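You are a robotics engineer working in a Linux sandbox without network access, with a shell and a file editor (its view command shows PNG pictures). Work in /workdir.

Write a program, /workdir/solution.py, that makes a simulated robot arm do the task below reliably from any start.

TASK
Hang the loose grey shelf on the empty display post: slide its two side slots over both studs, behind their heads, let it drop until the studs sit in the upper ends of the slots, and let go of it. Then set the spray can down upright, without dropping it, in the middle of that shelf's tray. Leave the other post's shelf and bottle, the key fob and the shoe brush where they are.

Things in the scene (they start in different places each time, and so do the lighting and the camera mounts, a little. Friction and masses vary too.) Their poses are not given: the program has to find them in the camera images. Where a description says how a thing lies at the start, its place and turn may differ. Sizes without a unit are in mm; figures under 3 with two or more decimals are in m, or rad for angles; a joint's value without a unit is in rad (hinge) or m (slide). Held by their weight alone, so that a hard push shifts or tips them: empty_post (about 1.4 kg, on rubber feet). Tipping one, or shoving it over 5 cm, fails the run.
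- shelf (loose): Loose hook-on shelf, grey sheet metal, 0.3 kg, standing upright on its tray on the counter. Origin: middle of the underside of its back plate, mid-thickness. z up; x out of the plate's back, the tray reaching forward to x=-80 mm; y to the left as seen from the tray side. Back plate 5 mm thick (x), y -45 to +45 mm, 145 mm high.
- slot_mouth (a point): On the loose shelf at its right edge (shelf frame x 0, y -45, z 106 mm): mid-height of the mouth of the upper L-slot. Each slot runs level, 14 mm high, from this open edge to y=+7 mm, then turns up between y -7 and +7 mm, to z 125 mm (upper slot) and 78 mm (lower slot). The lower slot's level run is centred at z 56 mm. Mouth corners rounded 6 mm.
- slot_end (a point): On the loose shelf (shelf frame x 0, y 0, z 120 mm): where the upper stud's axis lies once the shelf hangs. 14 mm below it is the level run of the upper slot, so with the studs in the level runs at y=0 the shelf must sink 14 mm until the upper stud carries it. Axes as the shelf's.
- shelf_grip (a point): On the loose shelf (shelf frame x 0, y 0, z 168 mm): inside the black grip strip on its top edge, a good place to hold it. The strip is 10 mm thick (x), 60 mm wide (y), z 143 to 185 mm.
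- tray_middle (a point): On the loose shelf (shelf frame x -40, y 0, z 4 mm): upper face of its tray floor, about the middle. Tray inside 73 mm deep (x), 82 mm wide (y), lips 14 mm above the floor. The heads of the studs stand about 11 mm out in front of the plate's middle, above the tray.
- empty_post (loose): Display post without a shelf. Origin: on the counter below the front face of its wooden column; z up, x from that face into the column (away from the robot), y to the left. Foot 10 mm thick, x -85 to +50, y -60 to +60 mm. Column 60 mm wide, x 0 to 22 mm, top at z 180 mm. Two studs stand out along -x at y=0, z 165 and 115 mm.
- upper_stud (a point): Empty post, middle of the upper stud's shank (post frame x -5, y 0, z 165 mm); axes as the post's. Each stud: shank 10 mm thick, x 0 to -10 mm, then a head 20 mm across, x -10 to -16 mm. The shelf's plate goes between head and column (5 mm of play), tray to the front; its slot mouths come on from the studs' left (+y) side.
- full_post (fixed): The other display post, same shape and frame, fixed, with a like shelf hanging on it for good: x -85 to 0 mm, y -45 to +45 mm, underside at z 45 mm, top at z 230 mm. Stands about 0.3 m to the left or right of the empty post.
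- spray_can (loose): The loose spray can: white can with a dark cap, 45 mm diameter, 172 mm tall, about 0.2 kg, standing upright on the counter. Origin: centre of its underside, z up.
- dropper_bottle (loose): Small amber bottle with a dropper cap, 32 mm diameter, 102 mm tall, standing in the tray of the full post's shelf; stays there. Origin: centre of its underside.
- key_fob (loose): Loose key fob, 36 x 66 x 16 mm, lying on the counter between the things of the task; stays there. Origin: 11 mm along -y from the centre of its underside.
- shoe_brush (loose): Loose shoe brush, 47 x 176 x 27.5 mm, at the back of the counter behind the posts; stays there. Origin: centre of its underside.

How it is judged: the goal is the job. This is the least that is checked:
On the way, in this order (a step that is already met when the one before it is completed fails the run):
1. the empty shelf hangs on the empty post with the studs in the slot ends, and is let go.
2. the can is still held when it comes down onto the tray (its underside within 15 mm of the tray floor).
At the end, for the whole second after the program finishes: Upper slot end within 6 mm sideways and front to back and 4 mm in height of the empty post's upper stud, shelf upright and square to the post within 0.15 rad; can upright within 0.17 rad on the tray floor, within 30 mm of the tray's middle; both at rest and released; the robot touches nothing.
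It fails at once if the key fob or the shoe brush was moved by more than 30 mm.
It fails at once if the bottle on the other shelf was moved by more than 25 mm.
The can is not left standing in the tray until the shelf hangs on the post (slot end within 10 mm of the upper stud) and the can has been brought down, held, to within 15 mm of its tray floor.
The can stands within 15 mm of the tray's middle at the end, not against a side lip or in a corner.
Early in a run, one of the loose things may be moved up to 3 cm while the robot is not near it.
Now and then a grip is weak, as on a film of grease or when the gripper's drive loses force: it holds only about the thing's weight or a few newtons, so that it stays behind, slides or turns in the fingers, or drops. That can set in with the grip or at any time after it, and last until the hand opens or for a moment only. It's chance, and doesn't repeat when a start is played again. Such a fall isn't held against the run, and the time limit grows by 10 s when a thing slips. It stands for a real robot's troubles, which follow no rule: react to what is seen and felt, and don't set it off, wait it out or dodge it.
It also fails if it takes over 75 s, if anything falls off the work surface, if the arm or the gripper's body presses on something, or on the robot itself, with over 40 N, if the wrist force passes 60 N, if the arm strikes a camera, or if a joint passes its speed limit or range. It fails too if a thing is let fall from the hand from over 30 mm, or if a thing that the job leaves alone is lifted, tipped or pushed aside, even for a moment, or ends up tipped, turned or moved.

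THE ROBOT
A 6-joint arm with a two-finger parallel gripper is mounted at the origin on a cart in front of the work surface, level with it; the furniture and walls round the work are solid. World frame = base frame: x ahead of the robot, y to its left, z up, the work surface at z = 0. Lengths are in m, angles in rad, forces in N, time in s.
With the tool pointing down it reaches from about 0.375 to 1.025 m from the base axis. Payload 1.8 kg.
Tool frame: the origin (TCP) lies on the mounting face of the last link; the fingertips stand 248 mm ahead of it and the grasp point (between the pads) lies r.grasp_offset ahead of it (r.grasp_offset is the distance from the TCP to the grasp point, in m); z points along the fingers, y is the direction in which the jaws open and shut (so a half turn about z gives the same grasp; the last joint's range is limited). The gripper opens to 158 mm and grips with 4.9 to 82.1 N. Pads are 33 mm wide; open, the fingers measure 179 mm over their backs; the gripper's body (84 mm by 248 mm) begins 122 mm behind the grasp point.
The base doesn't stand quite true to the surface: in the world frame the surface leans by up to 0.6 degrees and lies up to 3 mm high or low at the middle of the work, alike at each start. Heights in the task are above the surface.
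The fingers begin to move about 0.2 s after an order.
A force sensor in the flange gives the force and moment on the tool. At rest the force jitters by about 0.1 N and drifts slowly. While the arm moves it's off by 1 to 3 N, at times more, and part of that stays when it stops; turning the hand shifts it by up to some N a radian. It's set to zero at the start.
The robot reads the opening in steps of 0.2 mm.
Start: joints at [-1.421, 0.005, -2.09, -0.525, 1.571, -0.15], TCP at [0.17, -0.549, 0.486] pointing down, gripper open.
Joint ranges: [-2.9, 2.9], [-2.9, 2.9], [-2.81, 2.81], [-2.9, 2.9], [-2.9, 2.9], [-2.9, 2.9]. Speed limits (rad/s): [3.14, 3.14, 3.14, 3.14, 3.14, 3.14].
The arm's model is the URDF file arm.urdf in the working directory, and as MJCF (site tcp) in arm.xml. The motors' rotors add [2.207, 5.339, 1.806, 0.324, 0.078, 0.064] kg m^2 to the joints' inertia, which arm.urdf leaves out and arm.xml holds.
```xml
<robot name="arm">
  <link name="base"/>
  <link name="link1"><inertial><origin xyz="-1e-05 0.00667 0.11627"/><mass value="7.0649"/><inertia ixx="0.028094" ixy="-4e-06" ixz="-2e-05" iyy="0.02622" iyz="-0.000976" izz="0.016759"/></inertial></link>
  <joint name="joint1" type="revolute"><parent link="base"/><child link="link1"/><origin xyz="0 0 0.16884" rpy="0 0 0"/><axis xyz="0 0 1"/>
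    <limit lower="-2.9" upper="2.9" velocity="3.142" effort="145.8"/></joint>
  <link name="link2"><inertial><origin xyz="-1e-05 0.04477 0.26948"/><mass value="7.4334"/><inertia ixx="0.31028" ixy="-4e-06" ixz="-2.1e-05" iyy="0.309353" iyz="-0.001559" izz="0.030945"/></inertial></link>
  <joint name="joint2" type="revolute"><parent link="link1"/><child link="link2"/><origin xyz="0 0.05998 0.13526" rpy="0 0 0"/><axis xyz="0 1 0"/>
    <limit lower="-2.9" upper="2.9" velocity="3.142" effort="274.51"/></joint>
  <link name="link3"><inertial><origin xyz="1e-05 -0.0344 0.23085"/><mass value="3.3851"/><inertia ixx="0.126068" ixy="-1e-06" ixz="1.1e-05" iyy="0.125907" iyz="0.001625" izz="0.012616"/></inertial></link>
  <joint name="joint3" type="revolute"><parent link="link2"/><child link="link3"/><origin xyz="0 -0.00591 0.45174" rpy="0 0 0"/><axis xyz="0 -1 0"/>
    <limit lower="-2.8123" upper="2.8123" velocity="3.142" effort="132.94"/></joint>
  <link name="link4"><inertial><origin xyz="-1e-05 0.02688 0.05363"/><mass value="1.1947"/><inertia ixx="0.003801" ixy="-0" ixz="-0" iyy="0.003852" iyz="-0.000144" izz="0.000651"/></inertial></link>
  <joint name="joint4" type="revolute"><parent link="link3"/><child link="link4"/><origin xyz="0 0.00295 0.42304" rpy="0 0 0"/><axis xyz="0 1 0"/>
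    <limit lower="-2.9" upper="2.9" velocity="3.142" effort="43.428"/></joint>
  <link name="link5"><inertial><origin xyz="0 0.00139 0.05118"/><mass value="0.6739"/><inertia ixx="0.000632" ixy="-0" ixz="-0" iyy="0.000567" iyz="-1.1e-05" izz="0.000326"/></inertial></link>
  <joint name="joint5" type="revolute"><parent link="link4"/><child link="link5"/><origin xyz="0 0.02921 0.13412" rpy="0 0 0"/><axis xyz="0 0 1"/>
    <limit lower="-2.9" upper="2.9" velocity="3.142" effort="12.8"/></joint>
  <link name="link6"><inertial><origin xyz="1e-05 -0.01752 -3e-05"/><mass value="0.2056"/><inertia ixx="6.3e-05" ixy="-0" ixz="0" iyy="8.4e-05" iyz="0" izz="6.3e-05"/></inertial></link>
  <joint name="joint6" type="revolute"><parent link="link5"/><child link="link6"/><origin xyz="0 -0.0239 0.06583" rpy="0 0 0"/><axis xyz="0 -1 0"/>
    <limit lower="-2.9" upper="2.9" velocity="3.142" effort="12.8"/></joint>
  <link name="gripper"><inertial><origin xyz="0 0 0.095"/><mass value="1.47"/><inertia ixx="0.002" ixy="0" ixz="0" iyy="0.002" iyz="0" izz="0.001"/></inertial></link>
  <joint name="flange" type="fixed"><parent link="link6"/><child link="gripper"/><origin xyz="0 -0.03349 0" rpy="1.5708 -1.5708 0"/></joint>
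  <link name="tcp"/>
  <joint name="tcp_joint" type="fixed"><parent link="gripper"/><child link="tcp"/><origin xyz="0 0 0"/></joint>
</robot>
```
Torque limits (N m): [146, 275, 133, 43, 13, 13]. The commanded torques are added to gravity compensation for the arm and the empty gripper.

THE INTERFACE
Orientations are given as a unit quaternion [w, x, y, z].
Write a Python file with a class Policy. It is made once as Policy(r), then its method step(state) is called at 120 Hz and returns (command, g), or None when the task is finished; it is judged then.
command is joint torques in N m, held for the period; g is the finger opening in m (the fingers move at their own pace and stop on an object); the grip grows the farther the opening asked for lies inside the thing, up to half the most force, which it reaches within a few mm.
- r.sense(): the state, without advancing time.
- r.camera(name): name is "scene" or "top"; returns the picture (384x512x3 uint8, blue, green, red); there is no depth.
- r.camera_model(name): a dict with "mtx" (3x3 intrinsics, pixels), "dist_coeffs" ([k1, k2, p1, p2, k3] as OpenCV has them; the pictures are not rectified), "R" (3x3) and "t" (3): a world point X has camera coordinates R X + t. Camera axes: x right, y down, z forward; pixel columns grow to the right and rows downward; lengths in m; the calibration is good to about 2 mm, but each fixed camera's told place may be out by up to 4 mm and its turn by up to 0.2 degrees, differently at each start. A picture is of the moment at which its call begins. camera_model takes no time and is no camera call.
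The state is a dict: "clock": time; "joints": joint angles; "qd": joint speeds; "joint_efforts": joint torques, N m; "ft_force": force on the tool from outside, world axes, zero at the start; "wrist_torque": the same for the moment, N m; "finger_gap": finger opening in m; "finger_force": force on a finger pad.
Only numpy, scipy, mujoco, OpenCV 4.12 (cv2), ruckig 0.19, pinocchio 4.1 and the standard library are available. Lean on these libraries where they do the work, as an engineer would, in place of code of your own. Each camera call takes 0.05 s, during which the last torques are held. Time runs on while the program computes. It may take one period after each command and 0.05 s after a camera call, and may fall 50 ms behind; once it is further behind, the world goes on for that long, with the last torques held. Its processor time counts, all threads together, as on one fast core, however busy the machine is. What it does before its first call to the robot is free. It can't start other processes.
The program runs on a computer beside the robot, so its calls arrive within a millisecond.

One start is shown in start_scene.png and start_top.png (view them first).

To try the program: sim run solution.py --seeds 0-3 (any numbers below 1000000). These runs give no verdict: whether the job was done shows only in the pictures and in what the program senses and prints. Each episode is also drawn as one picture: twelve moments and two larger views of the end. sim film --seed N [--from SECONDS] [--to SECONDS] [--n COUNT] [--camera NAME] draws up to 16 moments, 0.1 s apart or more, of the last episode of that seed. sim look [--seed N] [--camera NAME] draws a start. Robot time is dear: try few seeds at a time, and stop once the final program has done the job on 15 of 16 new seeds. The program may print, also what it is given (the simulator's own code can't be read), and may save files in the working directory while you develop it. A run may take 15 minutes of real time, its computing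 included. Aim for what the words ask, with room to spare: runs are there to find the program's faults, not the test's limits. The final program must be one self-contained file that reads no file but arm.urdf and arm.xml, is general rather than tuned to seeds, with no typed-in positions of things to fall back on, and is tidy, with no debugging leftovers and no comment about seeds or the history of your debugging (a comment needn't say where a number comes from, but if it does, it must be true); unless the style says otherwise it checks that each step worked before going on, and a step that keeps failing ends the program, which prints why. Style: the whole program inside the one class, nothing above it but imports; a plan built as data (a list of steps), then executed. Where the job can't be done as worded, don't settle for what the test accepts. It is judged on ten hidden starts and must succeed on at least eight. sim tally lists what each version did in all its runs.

```bash
cd /workdir; ls -la; cat arm.xml; sim --help; nproc
```

View /workdir/start_scene.png

View /workdir/start_top.png

```text
total 600
drwxr-xr-x  3 agent agent   4096 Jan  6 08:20 .
drwxr-xr-x 23 root  root    4096 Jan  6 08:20 ..
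-rw-r--r--  1 agent agent   3041 Jan  1  1970 arm.urdf
-rw-r--r--  1 agent agent   2082 Jan  1  1970 arm.xml
drwxr-xr-x  2 agent agent   4096 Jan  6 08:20 pics
-rw-r--r--  1 agent agent 293400 Jan  1  1970 start_scene.png
-rw-r--r--  1 agent agent 298939 Jan  1  1970 start_top.png
<mujoco model="arm">
  <compiler angle="radian" eulerseq="XYZ"/>
  <worldbody>
    <body name="link1" pos="0 0 0.16884" euler="0 0 0">
      <joint name="joint1" axis="0 0 1" range="-2.9 2.9" armature="2.21"/>
      <inertial pos="-1e-05 0.00667 0.11627" mass="7.0649" fullinertia="0.028094 0.02622 0.016759 -4e-06 -2e-05 -0.000976"/>
      <body name="link2" pos="0 0.05998 0.13526" euler="0 0 0">
        <joint name="joint2" axis="0 1 0" range="-2.9 2.9" armature="5.34"/>
        <inertial pos="-1e-05 0.04477 0.26948" mass="7.4334" fullinertia="0.31028 0.309353 0.030945 -4e-06 -2.1e-05 -0.001559"/>
        <body name="link3" pos="0 -0.00591 0.45174" euler="0 0 0">
          <joint name="joint3" axis="0 -1 0" range="-2.8123 2.8123" armature="1.81"/>
          <inertial pos="1e-05 -0.0344 0.23085" mass="3.3851" fullinertia="0.126068 0.125907 0.012616 -1e-06 1.1e-05 0.001625"/>
          <body name="link4" pos="0 0.00295 0.42304" euler="0 0 0">
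            <joint name="joint4" axis="0 1 0" range="-2.9 2.9" armature="0.324"/>
            <inertial pos="-1e-05 0.02688 0.05363" mass="1.1947" fullinertia="0.003801 0.003852 0.000651 -0 -0 -0.000144"/>
            <body name="link5" pos="0 0.02921 0.13412" euler="0 0 0">
              <joint name="joint5" axis="0 0 1" range="-2.9 2.9" armature="0.0776"/>
              <inertial pos="0 0.00139 0.05118" mass="0.6739" fullinertia="0.000632 0.000567 0.000326 -0 -0 -1.1e-05"/>
              <body name="link6" pos="0 -0.0239 0.06583" euler="0 0 0">
                <joint name="joint6" axis="0 -1 0" range="-2.9 2.9" armature="0.0645"/>
                <inertial pos="1e-05 -0.01752 -3e-05" mass="0.2056" fullinertia="6.3e-05 8.4e-05 6.3e-05 -0 0 0"/>
                <body name="gripper" pos="0 -0.03349 0" euler="1.5708 -1.5708 0">
                  <inertial pos="0 0 0.095" mass="1.47" diaginertia="0.002 0.002 0.001"/>
                  <site name="tcp" pos="0 0 0"/>
                </body>
              </body>
            </body>
          </body>
        </body>
      </body>
    </body>
  </worldbody>
</mujoco>usage: sim [-h] {run,look,film,tally} ...

positional arguments:
  {run,look,film,tally}

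options:
  -h, --help            show this help message and exit
4
```

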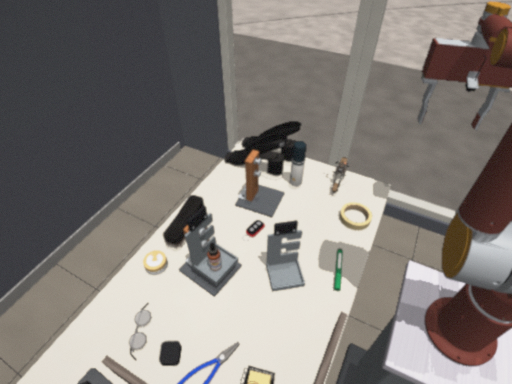

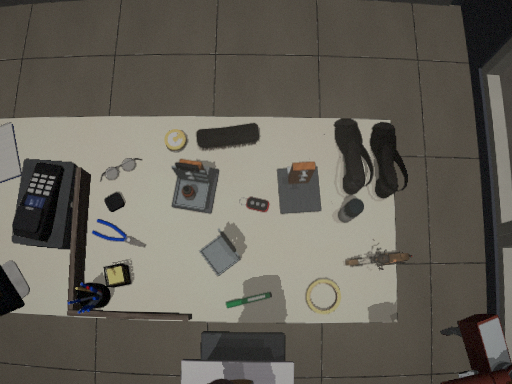

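```bash
cd /workdir; for c in run look film tally; do sim $c -h; done; ls pics; python -c "import matplotlib; print(matplotlib.__version__)"; python -V; sim look --seed 1; ls pics
```

```bash
cd /workdir; python -c "
import cv2
a=cv2.imread('start_scene.png');b=cv2.imread('start_top.png')
cv2.imwrite('z1.png',cv2.resize(a[120:320,150:390],None,fx=5,fy=5,interpolation=cv2.INTER_CUBIC))
cv2.imwrite('z2.png',cv2.resize(b[110:310,150:390],None,fx=5,fy=5,interpolation=cv2.INTER_CUBIC))"
```

View /workdir/z1.png

View /workdir/z2.png

```text
usage: sim run [-h] [--seeds SEEDS] [--film] program

positional arguments:
  program

options:
  -h, --help     show this help message and exit
  --seeds SEEDS
  --film
usage: sim look [-h] [--seed SEED] [--camera CAMERA]

options:
  -h, --help       show this help message and exit
  --seed SEED
  --camera CAMERA
usage: sim film [-h] [--seed SEED] [--from START] [--to STOP] [--n N]
                [--camera CAMERA]

options:
  -h, --help       show this help message and exit
  --seed SEED
  --from START
  --to STOP
  --n N
  --camera CAMERA
usage: sim tally [-h] [program]

positional arguments:
  program

options:
  -h, --help  show this help message and exit
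Python 3.13.15
picture: /workdir/pics/look_1.png
look_1.png
Traceback (most recent call last):
  File "<string>", line 1, in <module>
    import matplotlib; print(matplotlib.__version__)
    ^^^^^^^^^^^^^^^^^
ModuleNotFoundError: No module named 'matplotlib'
```

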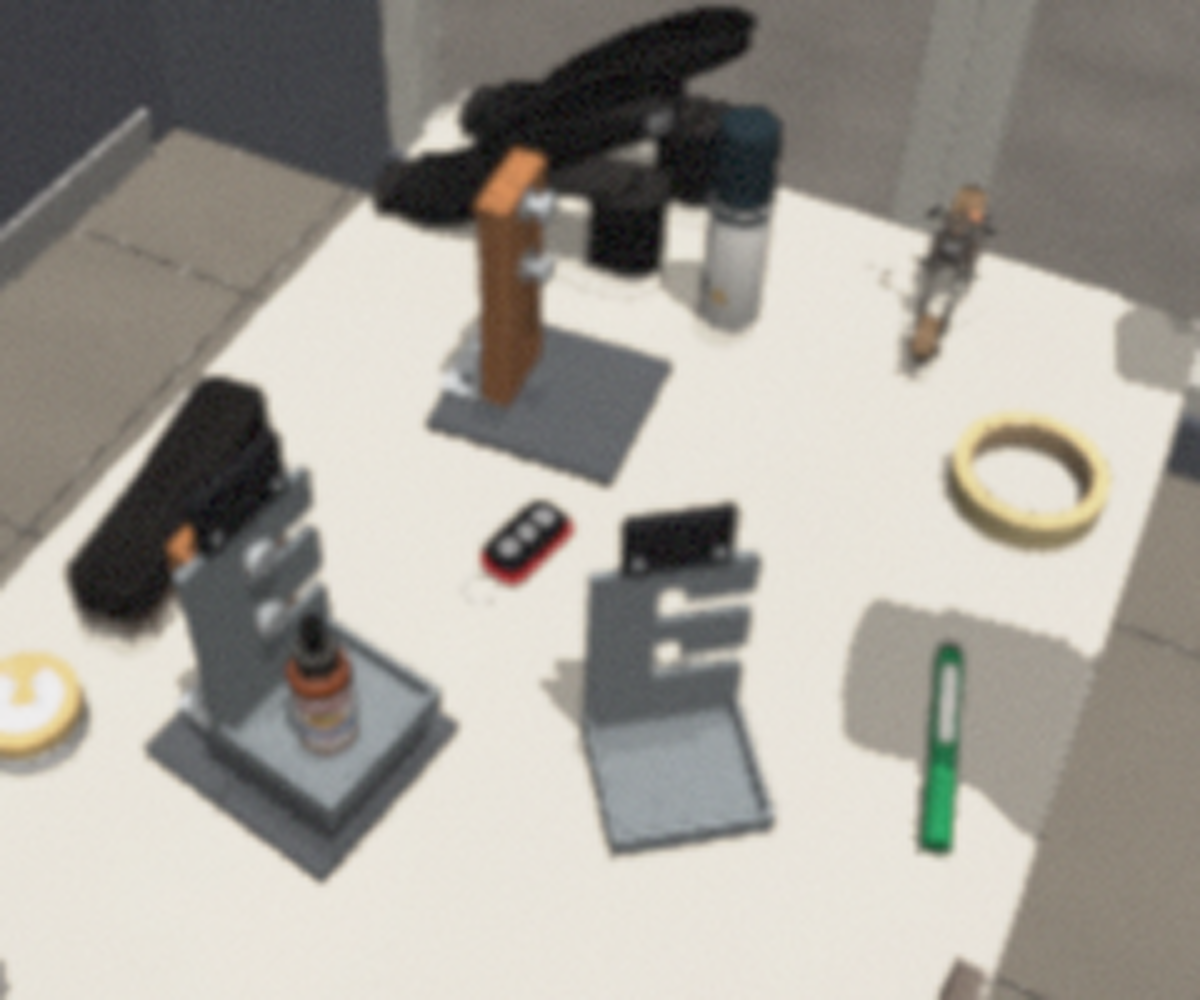

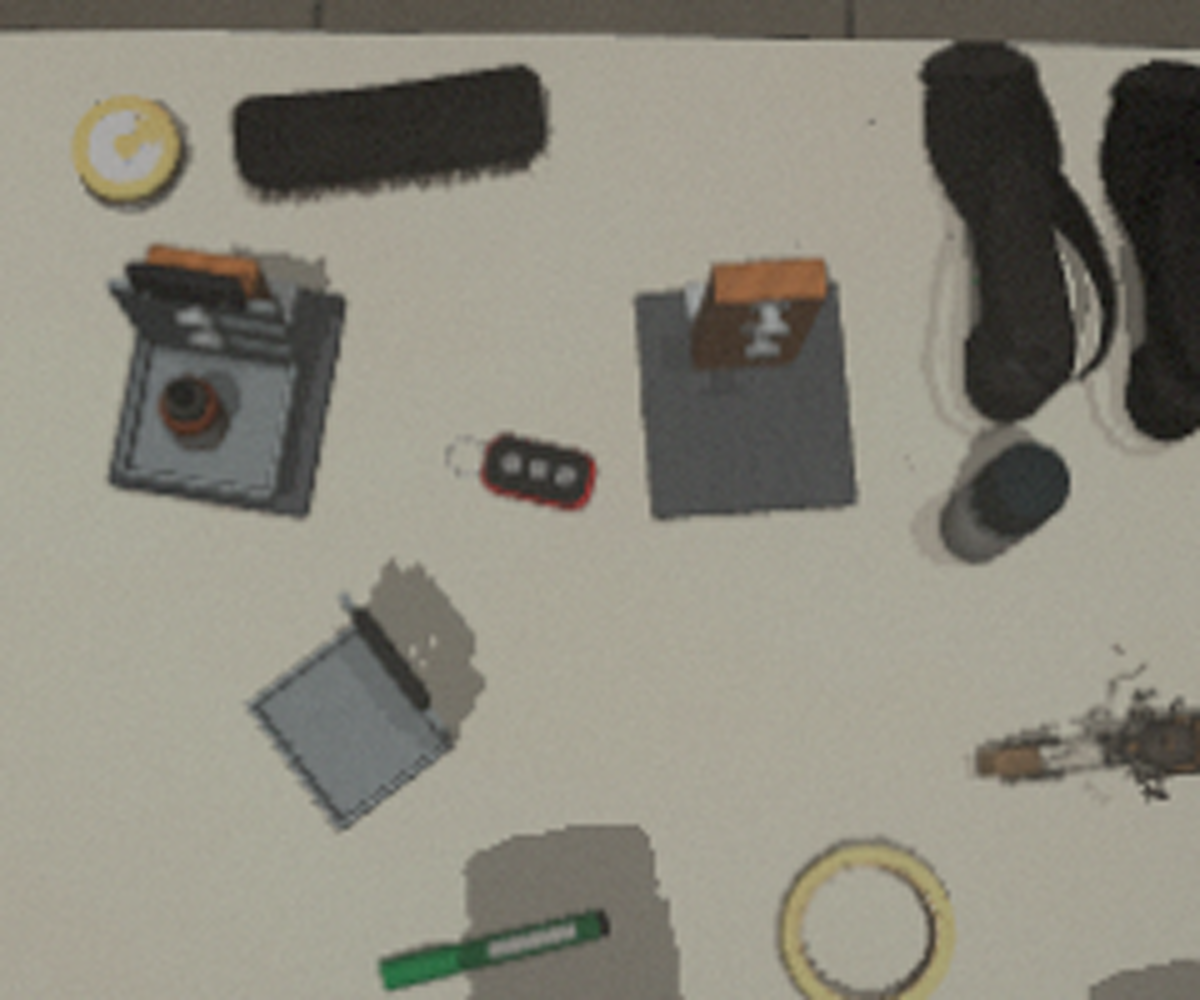

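```bash
cd /workdir; mkdir -p data; cat > cap.py <<'E'
import numpy as np, pickle, time, os, hashlib
class Policy:
    def __init__(s,r):
        s.r=r; s.n=0
    def step(s,st):
        r=s.r
        d={'st':st}
        for c in ('scene','top'):
            d[c]=[r.camera(c) for _ in range(2)]; d[c+'_m']=r.camera_model(c)
        n=hashlib.md5(d['top'][0].tobytes()).hexdigest()[:6]
        pickle.dump(d,open('/workdir/data/c_%s.pkl'%n,'wb'))
        print('FILE',n,r.grasp_offset,[a for a in dir(r) if a[0]!='_'],st,d['scene_m'],d['top_m'])
        return None
E
time sim run cap.py --seeds 0-11 > cap.log; head -60 cap.log; grep -o -E "seed [0-9]+|FILE \w+" cap.log
```

View /workdir/pics/look_1.png

```text
seed 0: ran (1.5 s)
  peaks (forces smoothed over 0.04 s; joint_speed as a share of its limit): {'wrist_N': 2.94, 'joint_speed': 0.02}
  printed:
    FILE 60b4fb 0.2364 ['Unreachable', 'camera', 'camera_model', 'grasp_offset', 'sense'] {'clock': 0.0, 'joints': array([-1.42142656,  0.01062943, -2.10133916, -0.51874305,  1.57090667,
           -0.15050783]), 'qd': array([ 1.40476375e-03, -8.11996285e-04, -2.83581526e-03, -1.17533827e-03,
           -2.33773667e-03, -9.13466562e-05]), 'joint_efforts': array([-2.18302868e-01, -2.33610955e+01,  2.47728513e+01, -4.92136774e+00,
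           -2.97386551e-02,  1.80547914e-02]), 'ft_force': array([0., 0., 0.]), 'wrist_torque': array([-8.79528356e-05, -1.23752450e-03,  7.48591438e-04]), 'finger_force': 0.0, 'finger_gap': 0.157896} {'mtx': array([[319.56837359,   0.        , 255.22389604],
           [  0.        , 319.56837359, 194.28331909],
           [  0.        ,   0.        ,   1.        ]]), 'dist_coeffs': array([-0.055662,  0.      ,  0.      ,  0.      ,  0.      ]), 'R': array([[-0.92526061, -0.37840959, -0.02643845],
           [-0.26134685,  0.68643898, -0.67860102],
           [ 0.27493752, -0.62097319, -0.7340311 ]]), 't': array([0.5014858 , 0.27801455, 0.79124548])} {'mtx': array([[502.99728738,   0.        , 254.67920972],
           [  0.        , 502.99728738, 194.89770272],
           [  0.        ,   0.        ,   1.        ]]), 'dist_coeffs': array([-0.20564185,  0.        ,  0.        ,  0.        ,  0.        ]), 'R': array([[ 0.00402507, -0.99999122, -0.00116454],
           [-0.98471089, -0.00376075, -0.17415603],
           [ 0.17415012,  0.00184772, -0.98471738]]), 't': array([-0.04635759,  0.61097167,  1.32728171])}
seed 1: ran (1.5 s)
  peaks (forces smoothed over 0.04 s; joint_speed as a share of its limit): {'wrist_N': 2.94, 'joint_speed': 0.02}
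  printed:
    FILE 9f3a8d 0.2364 ['Unreachable', 'camera', 'camera_model', 'grasp_offset', 'sense'] {'clock': 0.0, 'joints': array([-1.42142242,  0.01063323, -2.10134494, -0.51874717,  1.57090784,
           -0.15049688]), 'qd': array([-0.00052688,  0.00054968, -0.00242383, -0.00012904,  0.00303742,
            0.00234594]), 'joint_efforts': array([-2.08410524e-01, -2.34209145e+01,  2.47954291e+01, -4.91459317e+00,
            2.06705313e-02,  4.22883301e-02]), 'ft_force': array([0., 0., 0.]), 'wrist_torque': array([0.01434361, 0.00956186, 0.00540483]), 'finger_force': 0.0, 'finger_gap': 0.157896} {'mtx': array([[319.56837359,   0.        , 255.22389604],
           [  0.        , 319.56837359, 194.28331909],
           [  0.        ,   0.        ,   1.        ]]), 'dist_coeffs': array([-0.055662,  0.      ,  0.      ,  0.      ,  0.      ]), 'R': array([[-0.89993437, -0.43583698, -0.01281599],
           [-0.31390948,  0.66801325, -0.6746993 ],
           [ 0.30262016, -0.60316203, -0.73798144]]), 't': array([0.53244531, 0.29690687, 0.78640808])} {'mtx': array([[502.99728738,   0.        , 254.67920972],
           [  0.        , 502.99728738, 194.89770272],
           [  0.        ,   0.        ,   1.        ]]), 'dist_coeffs': array([-0.20564185,  0.        ,  0.        ,  0.        ,  0.        ]), 'R': array([[-0.01923558, -0.99981381,  0.00153083],
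           [-0.98854102,  0.01878938, -0.14977854],
           [ 0.14972189, -0.00439437, -0.98871839]]), 't': array([-0.05292158,  0.5810137 ,  1.33842625])}
seed 2: ran (1.5 s)
  peaks (forces smoothed over 0.04 s; joint_speed as a share of its limit): {'wrist_N': 2.94, 'joint_speed': 0.02}
  printed:
    FILE 3c5f1b 0.2364 ['Unreachable', 'camera', 'camera_model', 'grasp_offset', 'sense'] {'clock': 0.0, 'joints': array([-1.42141685,  0.01063337, -2.10134227, -0.51874344,  1.57090334,
           -0.15049356]), 'qd': array([-0.00087521, -0.00119433,  0.00173779,  0.00099505,  0.00168393,
           -0.00214528]), 'joint_efforts': array([ -0.21813899, -23.46112541,  24.77106863,  -4.92227714,
            -0.02559938,  -0.0330522 ]), 'ft_force': array([0., 0., 0.]), 'wrist_torque': array([-0.00022019,  0.00208381,  0.00157139]), 'finger_force': 0.0, 'finger_gap': 0.157896} {'mtx': array([[319.56837359,   0.        , 255.22389604],
           [  0.        , 319.56837359, 194.28331909],
           [  0.        ,   0.        ,   1.        ]]), 'dist_coeffs': array([-0.055662,  0.      ,  0.      ,  0.      ,  0.      ]), 'R': array([[-0.90665885, -0.42179325, -0.00775757],
           [-0.30676225,  0.67179622, -0.67423049],
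           [ 0.28959738, -0.60891732, -0.73848024]]), 't': array([0.49772415, 0.30341321, 0.79192233])} {'mtx': array([[502.99728738,   0.        , 254.67920972],
           [  0.        , 502.99728738, 194.89770272],
           [  0.        ,   0.        ,   1.        ]]), 'dist_coeffs': array([-0.20564185,  0.        ,  0.        ,  0.        ,  0.        ]), 'R': array([[-0.02871022, -0.99952916, -0.01082514],
           [-0.9852188 ,  0.03012548, -0.16863087],
           [ 0.16887758,  0.0058237 , -0.98561983]]), 't': array([-0.03876891,  0.59620324,  1.35628939])}
seed 3: ran (1.5 s)
  peaks (forces smoothed over 0.04 s; joint_speed as a share of its limit): {'wrist_N': 2.94, 'joint_speed': 0.02}
  printed:
    FILE 723c3b 0.2364 ['Unreachable', 'camera', 'camera_model', 'grasp_offset', 'sense'] {'clock': 0.0, 'joints': array([-1.42142086,  0.01063262, -2.10134641, -0.51874391,  1.57091341,
           -0.15049906]), 'qd': array([-0.00133523,  0.00145292,  0.00026717,  0.00155108, -0.00056044,
           -0.00148932]), 'joint_efforts': array([-2.56319416e-01, -2.35286838e+01,  2.47607916e+01, -4.87109866e+00,
           -4.07292147e-03, -6.73411431e-03]), 'ft_force': array([0., 0., 0.]), 'wrist_torque': array([-0.01129193,  0.00176863,  0.00860812]), 'finger_force': 0.0, 'finger_gap': 0.157896} {'mtx': array([[319.56837359,   0.        , 255.22389604],
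           [  0.        , 319.56837359, 194.28331909],
           [  0.        ,   0.        ,   1.        ]]), 'dist_coeffs': array([-0.055662,  0.      ,  0.      ,  0.      ,  0.      ]), 'R': array([[-0.9002698 , -0.4352993 ,  0.00536739],
           [-0.32568319,  0.66528219, -0.67181104],
           [ 0.28886804, -0.60655926, -0.74070313]]), 't': array([0.50473343, 0.3089118 , 0.80014106])} {'mtx': array([[502.99728738,   0.        , 254.67920972],
           [  0.        , 502.99728738, 194.89770272],
           [  0.        ,   0.        ,   1.        ]]), 'dist_coeffs': array([-0.20564185,  0.        ,  0.        ,  0.        ,  0.        ]), 'R': array([[-0.01238971, -0.99987919, -0.0093864 ],
           [-0.98752847,  0.01370903, -0.15684256],
           [ 0.15695229,  0.00732611, -0.98757901]]), 't': array([-0.04707331,  0.5936563 ,  1.35655897])}
seed 0
FILE 60b4fb
seed 1
FILE 9f3a8d
seed 2
FILE 3c5f1b
seed 3
FILE 723c3b
seed 4
FILE 77f4f9
seed 5
FILE 042bbb
seed 6
FILE a90899
seed 7
FILE ab358e
seed 8
FILE 424f0c
seed 9
FILE e20f56
seed 10
FILE 36dc43
seed 11
FILE 51af49

real	0m27.867s
user	0m0.048s
sys	0m0.004s
```

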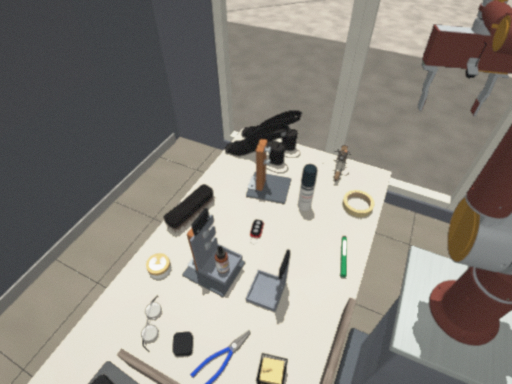

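```bash
cd /workdir; i=0; for f in $(grep -o -E "FILE \w+" cap.log | cut -d' ' -f2); do mv data/c_$f.pkl data/s$i.pkl; i=$((i+1)); done
python -c "
import cv2,pickle,numpy as np
D=[pickle.load(open(f'data/s{i}.pkl','rb')) for i in range(12)]
for c,(a,b,e,f) in (('top',(110,320,130,410)),('scene',(120,330,130,410))):
    T=[cv2.resize(d[c][0][a:b,e:f],None,fx=1.8,fy=1.8,interpolation=cv2.INTER_CUBIC) for d in D]
    cv2.imwrite(f'm_{c}.png',np.vstack([np.hstack(T[i:i+3]) for i in range(0,12,3)]))
for d in D:
    print([np.round(-d[c+'_m']['R'].T@d[c+'_m']['t'],3) for c in ('scene','top')], np.std(d['top'][0].astype(float)-d['top'][1])/1.41,np.std(d['scene'][0].astype(float)-d['scene'][1])/1.41)
"
```

View /workdir/m_top.png

View /workdir/m_scene.png

```text
[array([0.319, 0.49 , 0.783]), array([ 0.371, -0.047,  1.413])] 1.9833818993133605 1.7046394676411833
[array([0.334, 0.508, 0.788]), array([ 0.373, -0.058,  1.41 ])] 2.089946021470697 1.7126717955512216
[array([0.315, 0.488, 0.793]), array([ 0.357, -0.065,  1.437])] 2.053844238944745 1.727485843680312
[array([0.324, 0.5  , 0.797]), array([ 0.373, -0.065,  1.432])] 2.085881039761443 1.7857195046750627
[array([0.33 , 0.511, 0.807]), array([ 0.375, -0.059,  1.408])] 2.0828842698516508 1.7567328339356048
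[array([0.325, 0.517, 0.785]), array([ 0.348, -0.059,  1.437])] 2.179915704305919 1.9424722691432605
[array([0.336, 0.516, 0.809]), array([ 0.357, -0.078,  1.437])] 2.0820799572466258 1.7265585152203586
[array([0.306, 0.495, 0.781]), array([ 0.375, -0.048,  1.407])] 2.2180371691892717 1.7652724835420834
[array([0.303, 0.508, 0.804]), array([ 0.347, -0.052,  1.427])] 2.110075029444174 1.6609477087207285
[array([0.317, 0.521, 0.784]), array([ 0.345, -0.065,  1.433])] 2.1045713302460265 1.8953724795775022
[array([0.306, 0.51 , 0.782]), array([ 0.361, -0.062,  1.44 ])] 1.9705917556013188 1.6530659847171314
[array([0.307, 0.513, 0.805]), array([ 0.351, -0.06 ,  1.407])] 2.0327293470609153 1.7843814172621117
```

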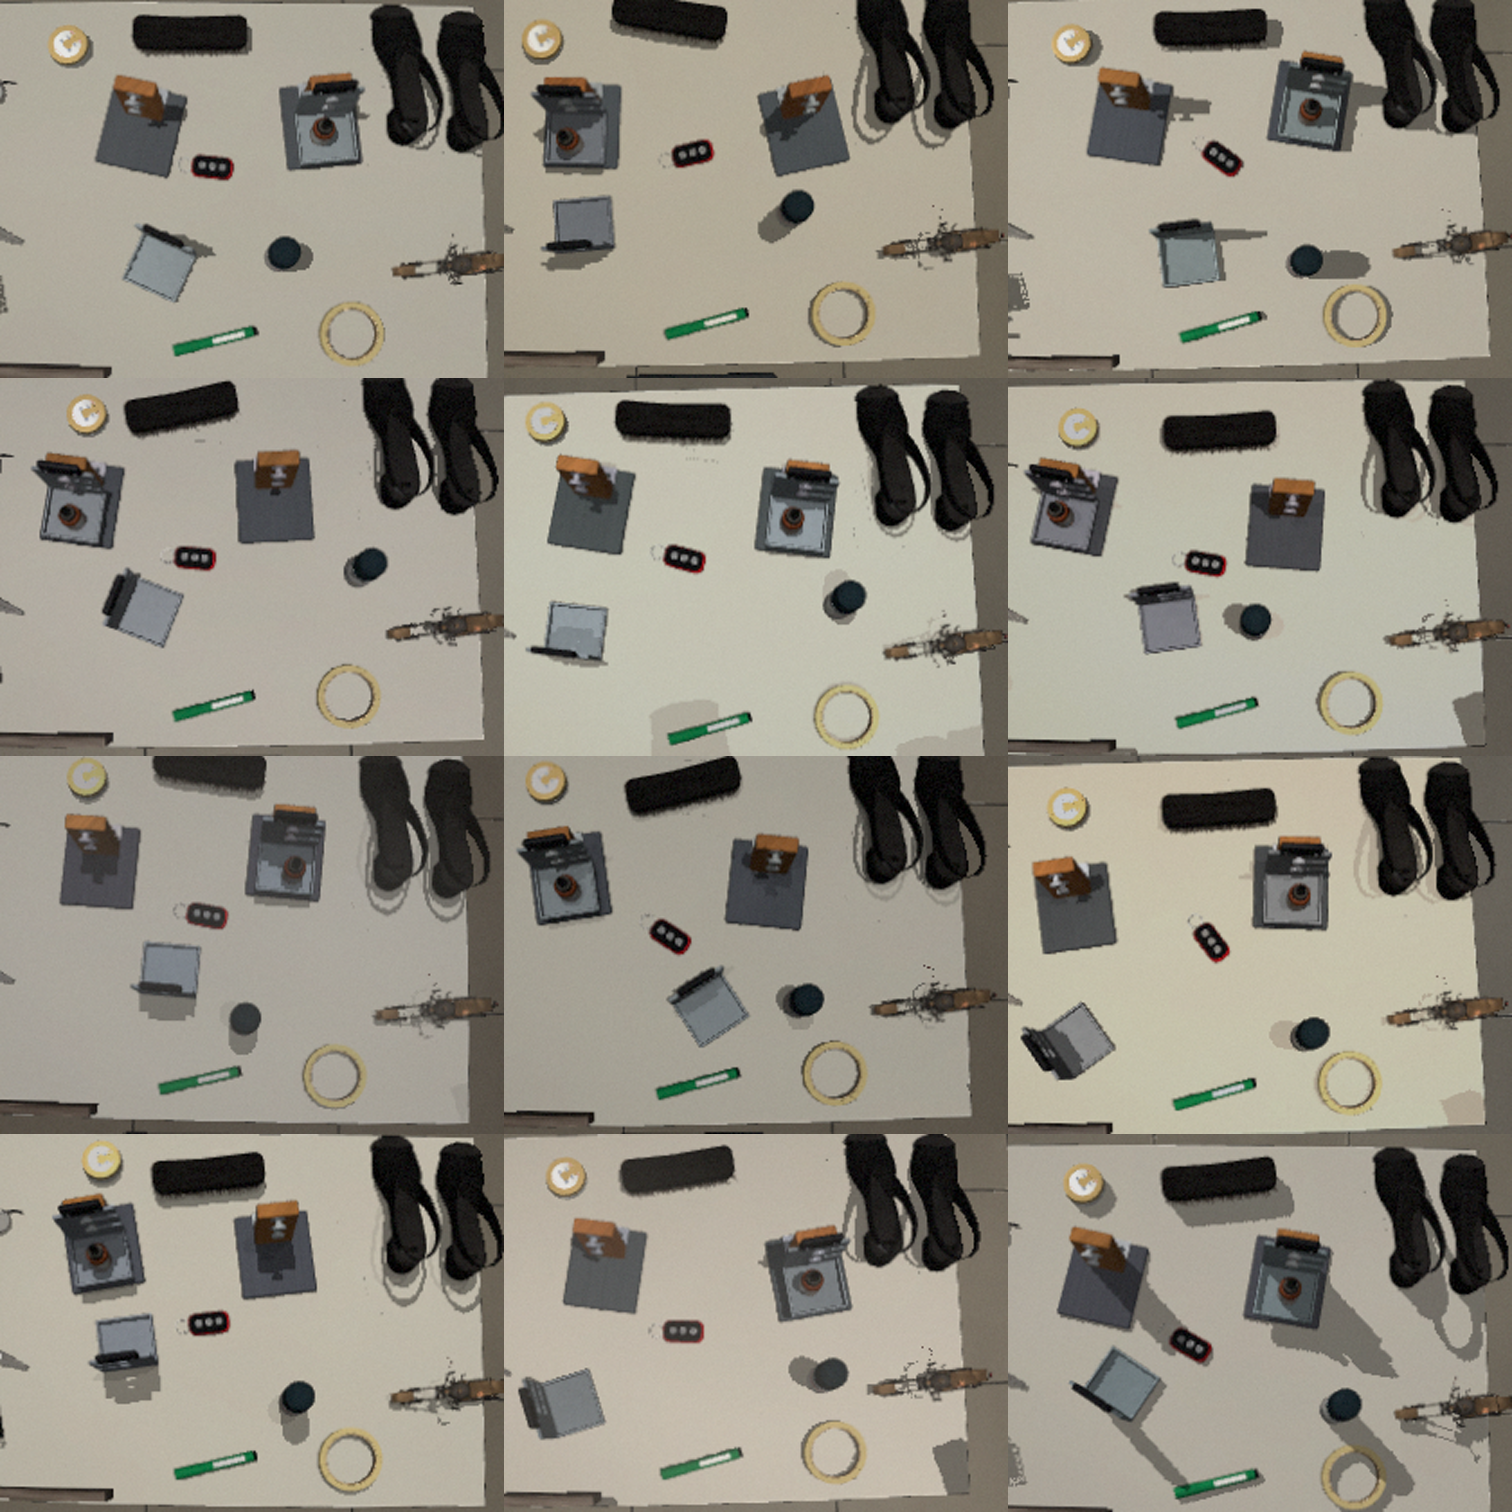

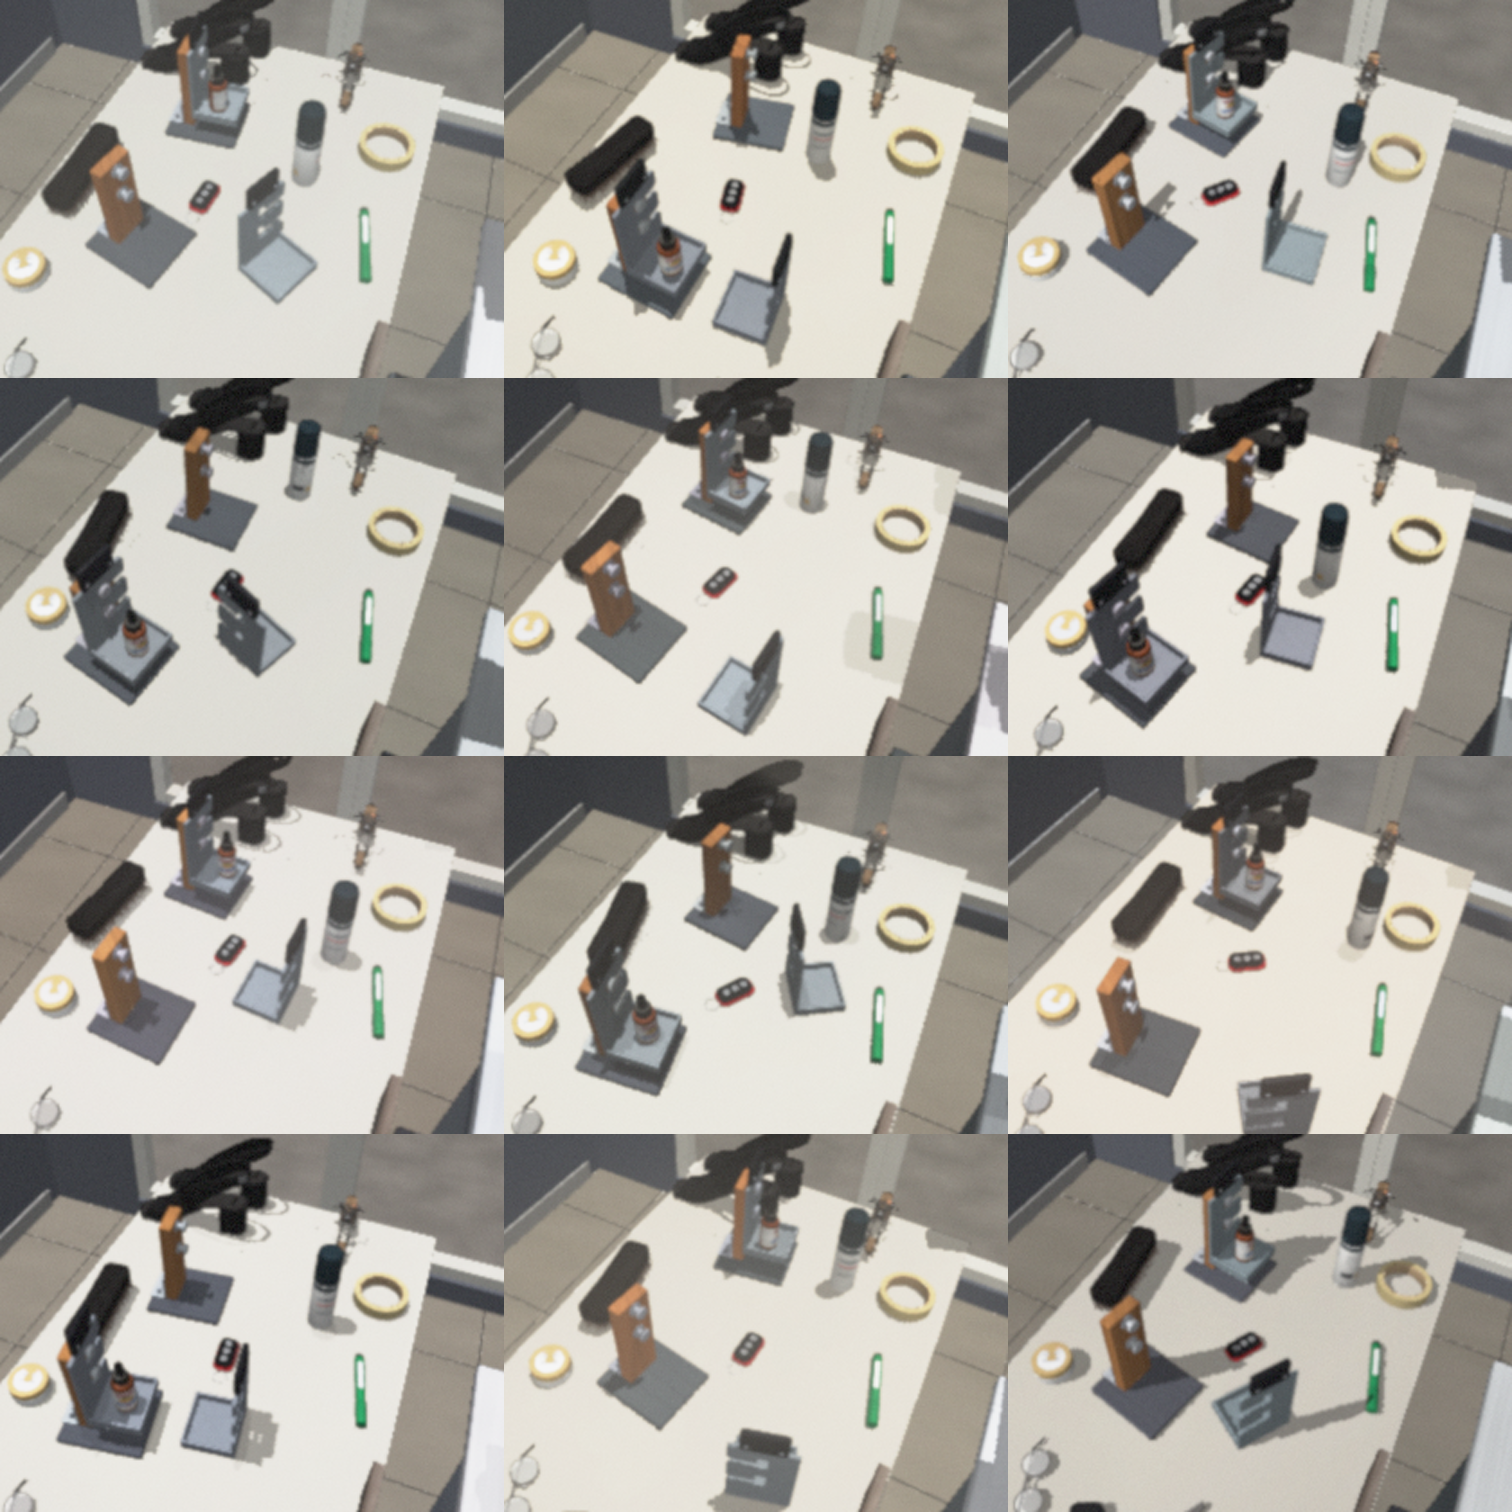

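```bash
cd /workdir; cat > t1.py <<'E'
import numpy as np, pickle, mujoco, time
from scipy.spatial.transform import Rotation as Rot
class Policy:
    def __init__(s,r):
        s.r=r; s.m=mujoco.MjModel.from_xml_path('arm.xml'); s.m.opt.gravity[:]=0; s.d=mujoco.MjData(s.m)
        s.g=None; s.log=[]; s.I=np.zeros(6); s.grip=0.158; s.pics=[]
    def fk(s,q):
        s.d.qpos[:]=q; mujoco.mj_kinematics(s.m,s.d); mujoco.mj_comPos(s.m,s.d)
        R=s.d.site_xmat[0].reshape(3,3).copy(); p=s.d.site_xpos[0]+R[:,2]*0.2364
        J=np.zeros((6,6)); mujoco.mj_jac(s.m,s.d,J[:3],J[3:],p,s.m.site_bodyid[0]); return p,R,J
    def ik(s,p,R,q):
        q=q.copy()
        for i in range(4):
            a,B,J=s.fk(q); q+=np.linalg.solve(J,np.r_[p-a,Rot.from_matrix(R@B.T).as_rotvec()])
        return q
    def mv(s,p,yaw,T):
        p0,R0,_=s.fk(s.q); R=Rot.from_euler('xz',[np.pi,yaw]).as_matrix(); w=Rot.from_matrix(R@R0.T).as_rotvec(); t0=s.st['clock']
        while True:
            u=min(1,(s.st['clock']-t0)/T); k=u**3*(10-15*u+6*u*u)
            s.q=s.ik(p0+k*(np.array(p)-p0),Rot.from_rotvec(w*k).as_matrix()@R0,s.q); yield
            if u>=1: break
    def wait(s,T):
        t0=s.st['clock']
        while s.st['clock']-t0<T: yield
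    def run(s):
        print(s.fk(s.q)[:2])
        yield from s.wait(.3)
        yield from s.mv([.6,0,.32],np.pi/2,2.2); print(s.q)
        s.grip=0.0
        yield from s.wait(1.5)
        s.pics.append((s.st['joints'],s.r.camera('scene'),s.r.camera('top')))
        yield from s.wait(.5)
        for p,T in (([.62,0,.32],1.5),([.62,-.06,.32],2.5),([.62,-.06,.305],1.2),([.62,-.06,.32],.4)):
            yield from s.mv(p,np.pi/2,T); yield from s.wait(.5)
        s.grip=.08
        yield from s.mv([.66,.15,.32],0.2,1.2); yield from s.wait(.8); print(s.q)
        s.pics.append((s.st['joints'],s.r.camera('scene'),s.r.camera('top')))
        pickle.dump((s.log,s.pics),open('/workdir/data/t1.pkl','wb'))
    def step(s,st):
        s.st=st
        if s.g is None: s.q=st['joints'].copy(); s.g=s.run(); s.v=np.zeros(6)
        q0=s.q.copy()
        try: next(s.g)
        except StopIteration: return None
        v=(s.q-q0)*120; a=(v-s.v)*120; s.v=v
        s.d.qpos[:]=st['joints']; s.d.qvel[:]=v; mujoco.mj_forward(s.m,s.d); M=np.zeros((6,6)); mujoco.mj_fullM(s.m,M,s.d.qM) if hasattr(s.d,'qM') else mujoco.mj_fullM(s.m,s.d,M)
        e=q0-st['joints']; w=28
        s.I+=e/120*w*w*6
        tau=M@(a+w*w*e+1.6*w*(v-st['qd'])+s.I)+s.d.qfrc_bias
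        s.log.append(np.r_[st['clock'],q0,st['joints'],st['qd'],tau,st['ft_force'],st['wrist_torque'],st['finger_gap'],st['finger_force'],s.fk(st['joints'])[0]-s.fk(q0)[0],st['joint_efforts'],M@a+s.d.qfrc_bias])
        return tau,s.grip
E
cat > plot.py <<'E'
import numpy as np, cv2
def plot(t,panels,fn,W=1500,H=170):
    out=[]; cols=[(0,0,255),(0,160,0),(255,0,0),(0,160,200),(200,0,200),(0,0,0)]
    for name,Y in panels:
        Y=np.asarray(Y).reshape(len(t),-1); im=np.full((H,W,3),255,np.uint8); lo,hi=Y.min(),Y.max()+1e-9
        X=(t-t[0])/(t[-1]-t[0])*(W-1)
        for s in range(int(np.ceil(t[0])),int(t[-1])+1):
            x=int((s-t[0])/(t[-1]-t[0])*(W-1)); cv2.line(im,(x,0),(x,H),(225,)*3); cv2.putText(im,str(s),(x,H-3),0,.35,(90,)*3)
        y0=int((hi/(hi-lo))*(H-10)+5); cv2.line(im,(0,y0),(W,y0),(200,)*3)
        for i in range(Y.shape[1]): cv2.polylines(im,[np.c_[X,(hi-Y[:,i])/(hi-lo)*(H-10)+5].astype(np.int32)],False,cols[i%6])
        cv2.putText(im,'%s [%.3g, %.3g]'%(name,lo,hi),(5,14),0,.5,(0,0,0)); im[-1]=0; out.append(im)
    cv2.imwrite(fn,np.vstack(out))
E
python -c "import mujoco;print(mujoco.__version__, mujoco.mj_fullM.__doc__)"; sim run t1.py --seeds 0; python -c "
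import pickle,numpy as np,cv2;from plot import plot
L,P=pickle.load(open('data/t1.pkl','rb'));L=np.array(L)
plot(L[:,0],[('e mrad',1e3*(L[:,1:7]-L[:,7:13])),('cart mm',1e3*L[:,33:36]),('qd',L[:,13:19]),('tau-ff',L[:,19:25]-L[:,42:48]),('F',L[:,25:28]),('M',L[:,28:31]),('gap',L[:,31]),('ff',L[:,32])],'p.png')
cv2.imwrite('z1.png',np.vstack([np.hstack(p[1:]) for p in P]))"
```

View /workdir/p.png

View /workdir/z1.png

```text
3.10.0 mj_fullM(m: mujoco._structs.MjModel, d: mujoco._structs.MjData, dst: typing.Annotated[numpy.typing.NDArray[numpy.float64], "[m, n]", "flags.writeable", "flags.c_contiguous"]) -> None

Convert sparse inertia matrix into full (i.e. dense) matrix.

seed 0: stopped at 0.00 s: the program stopped with an error, or used up its computing time (0.0 s)
  peaks (forces smoothed over 0.04 s; joint_speed as a share of its limit): {'wrist_N': 0.0, 'joint_speed': 0.0}
  printed:
    Traceback (most recent call last):
      File "/workdir/t1.py", line 46, in step
        s.d.qpos[:]=st['joints']; s.d.qvel[:]=v; mujoco.mj_forward(s.m,s.d); M=np.zeros((6,6)); mujoco.mj_fullM(s.m,M,s.d.qM) if hasattr(s.d,'qM') else mujoco.mj_fullM(s.m,s.d,M)
                                                                                                ~~~~~~~~~~~~~~~^^^^^^^^^^^^^^
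    TypeError: mj_fullM(): incompatible function arguments. The following argument types are supported:
        1. (m: mujoco._structs.MjModel, d: mujoco._structs.MjData, dst: typing.Annotated[numpy.typing.NDArray[numpy.float64], "[m, n]", "flags.writeable", "flags.c_contiguous"]) -> None
    
    Invoked with: <mujoco._structs.MjModel object at 0x7f80ec3f1b30>, array([[0., 0., 0., 0., 0., 0.],
           [0., 0., 0., 0., 0., 0.],
           [0., 0., 0., 0., 0., 0.],
           [0., 0., 0., 0., 0., 0.],
           [0., 0., 0., 0., 0., 0.],
           [0., 0., 0., 0., 0., 0.]]), array([ 3.55825441e+00,  7.90303289e+00, -2.84195881e-01,  3.36733168e+00,
           -9.28573245e-01, -9.40650222e-02,  4.58601578e-01, -3.75674173e-01,
            2.68274292e-01,  2.09815695e-02,  1.14480420e-01, -5.43302269e-06,
            1.54151724e-05, -1.52703439e-05,  1.30555671e-01,  6.55840002e-02,
            2.77630589e-07, -7.33515672e-09,  3.46344642e-07,  3.83209144e-07,
           -1.08019501e-03])
    (array([ 0.1687436 , -0.54162151,  0.23968874]), array([[ 0.2953628 , -0.95537972, -0.00322489],
           [-0.9551282 , -0.29535996,  0.02219512],
           [-0.02215727, -0.00347542, -0.99974846]]))
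1 run
Traceback (most recent call last):
  File "<string>", line 3, in <module>
    L,P=pickle.load(open('data/t1.pkl','rb'));L=np.array(L)
                    ~~~~^^^^^^^^^^^^^^^^^^^^
FileNotFoundError: [Errno 2] No such file or directory: 'data/t1.pkl'
```

```text
The path /workdir/p.png does not exist. Please provide a valid path.
```

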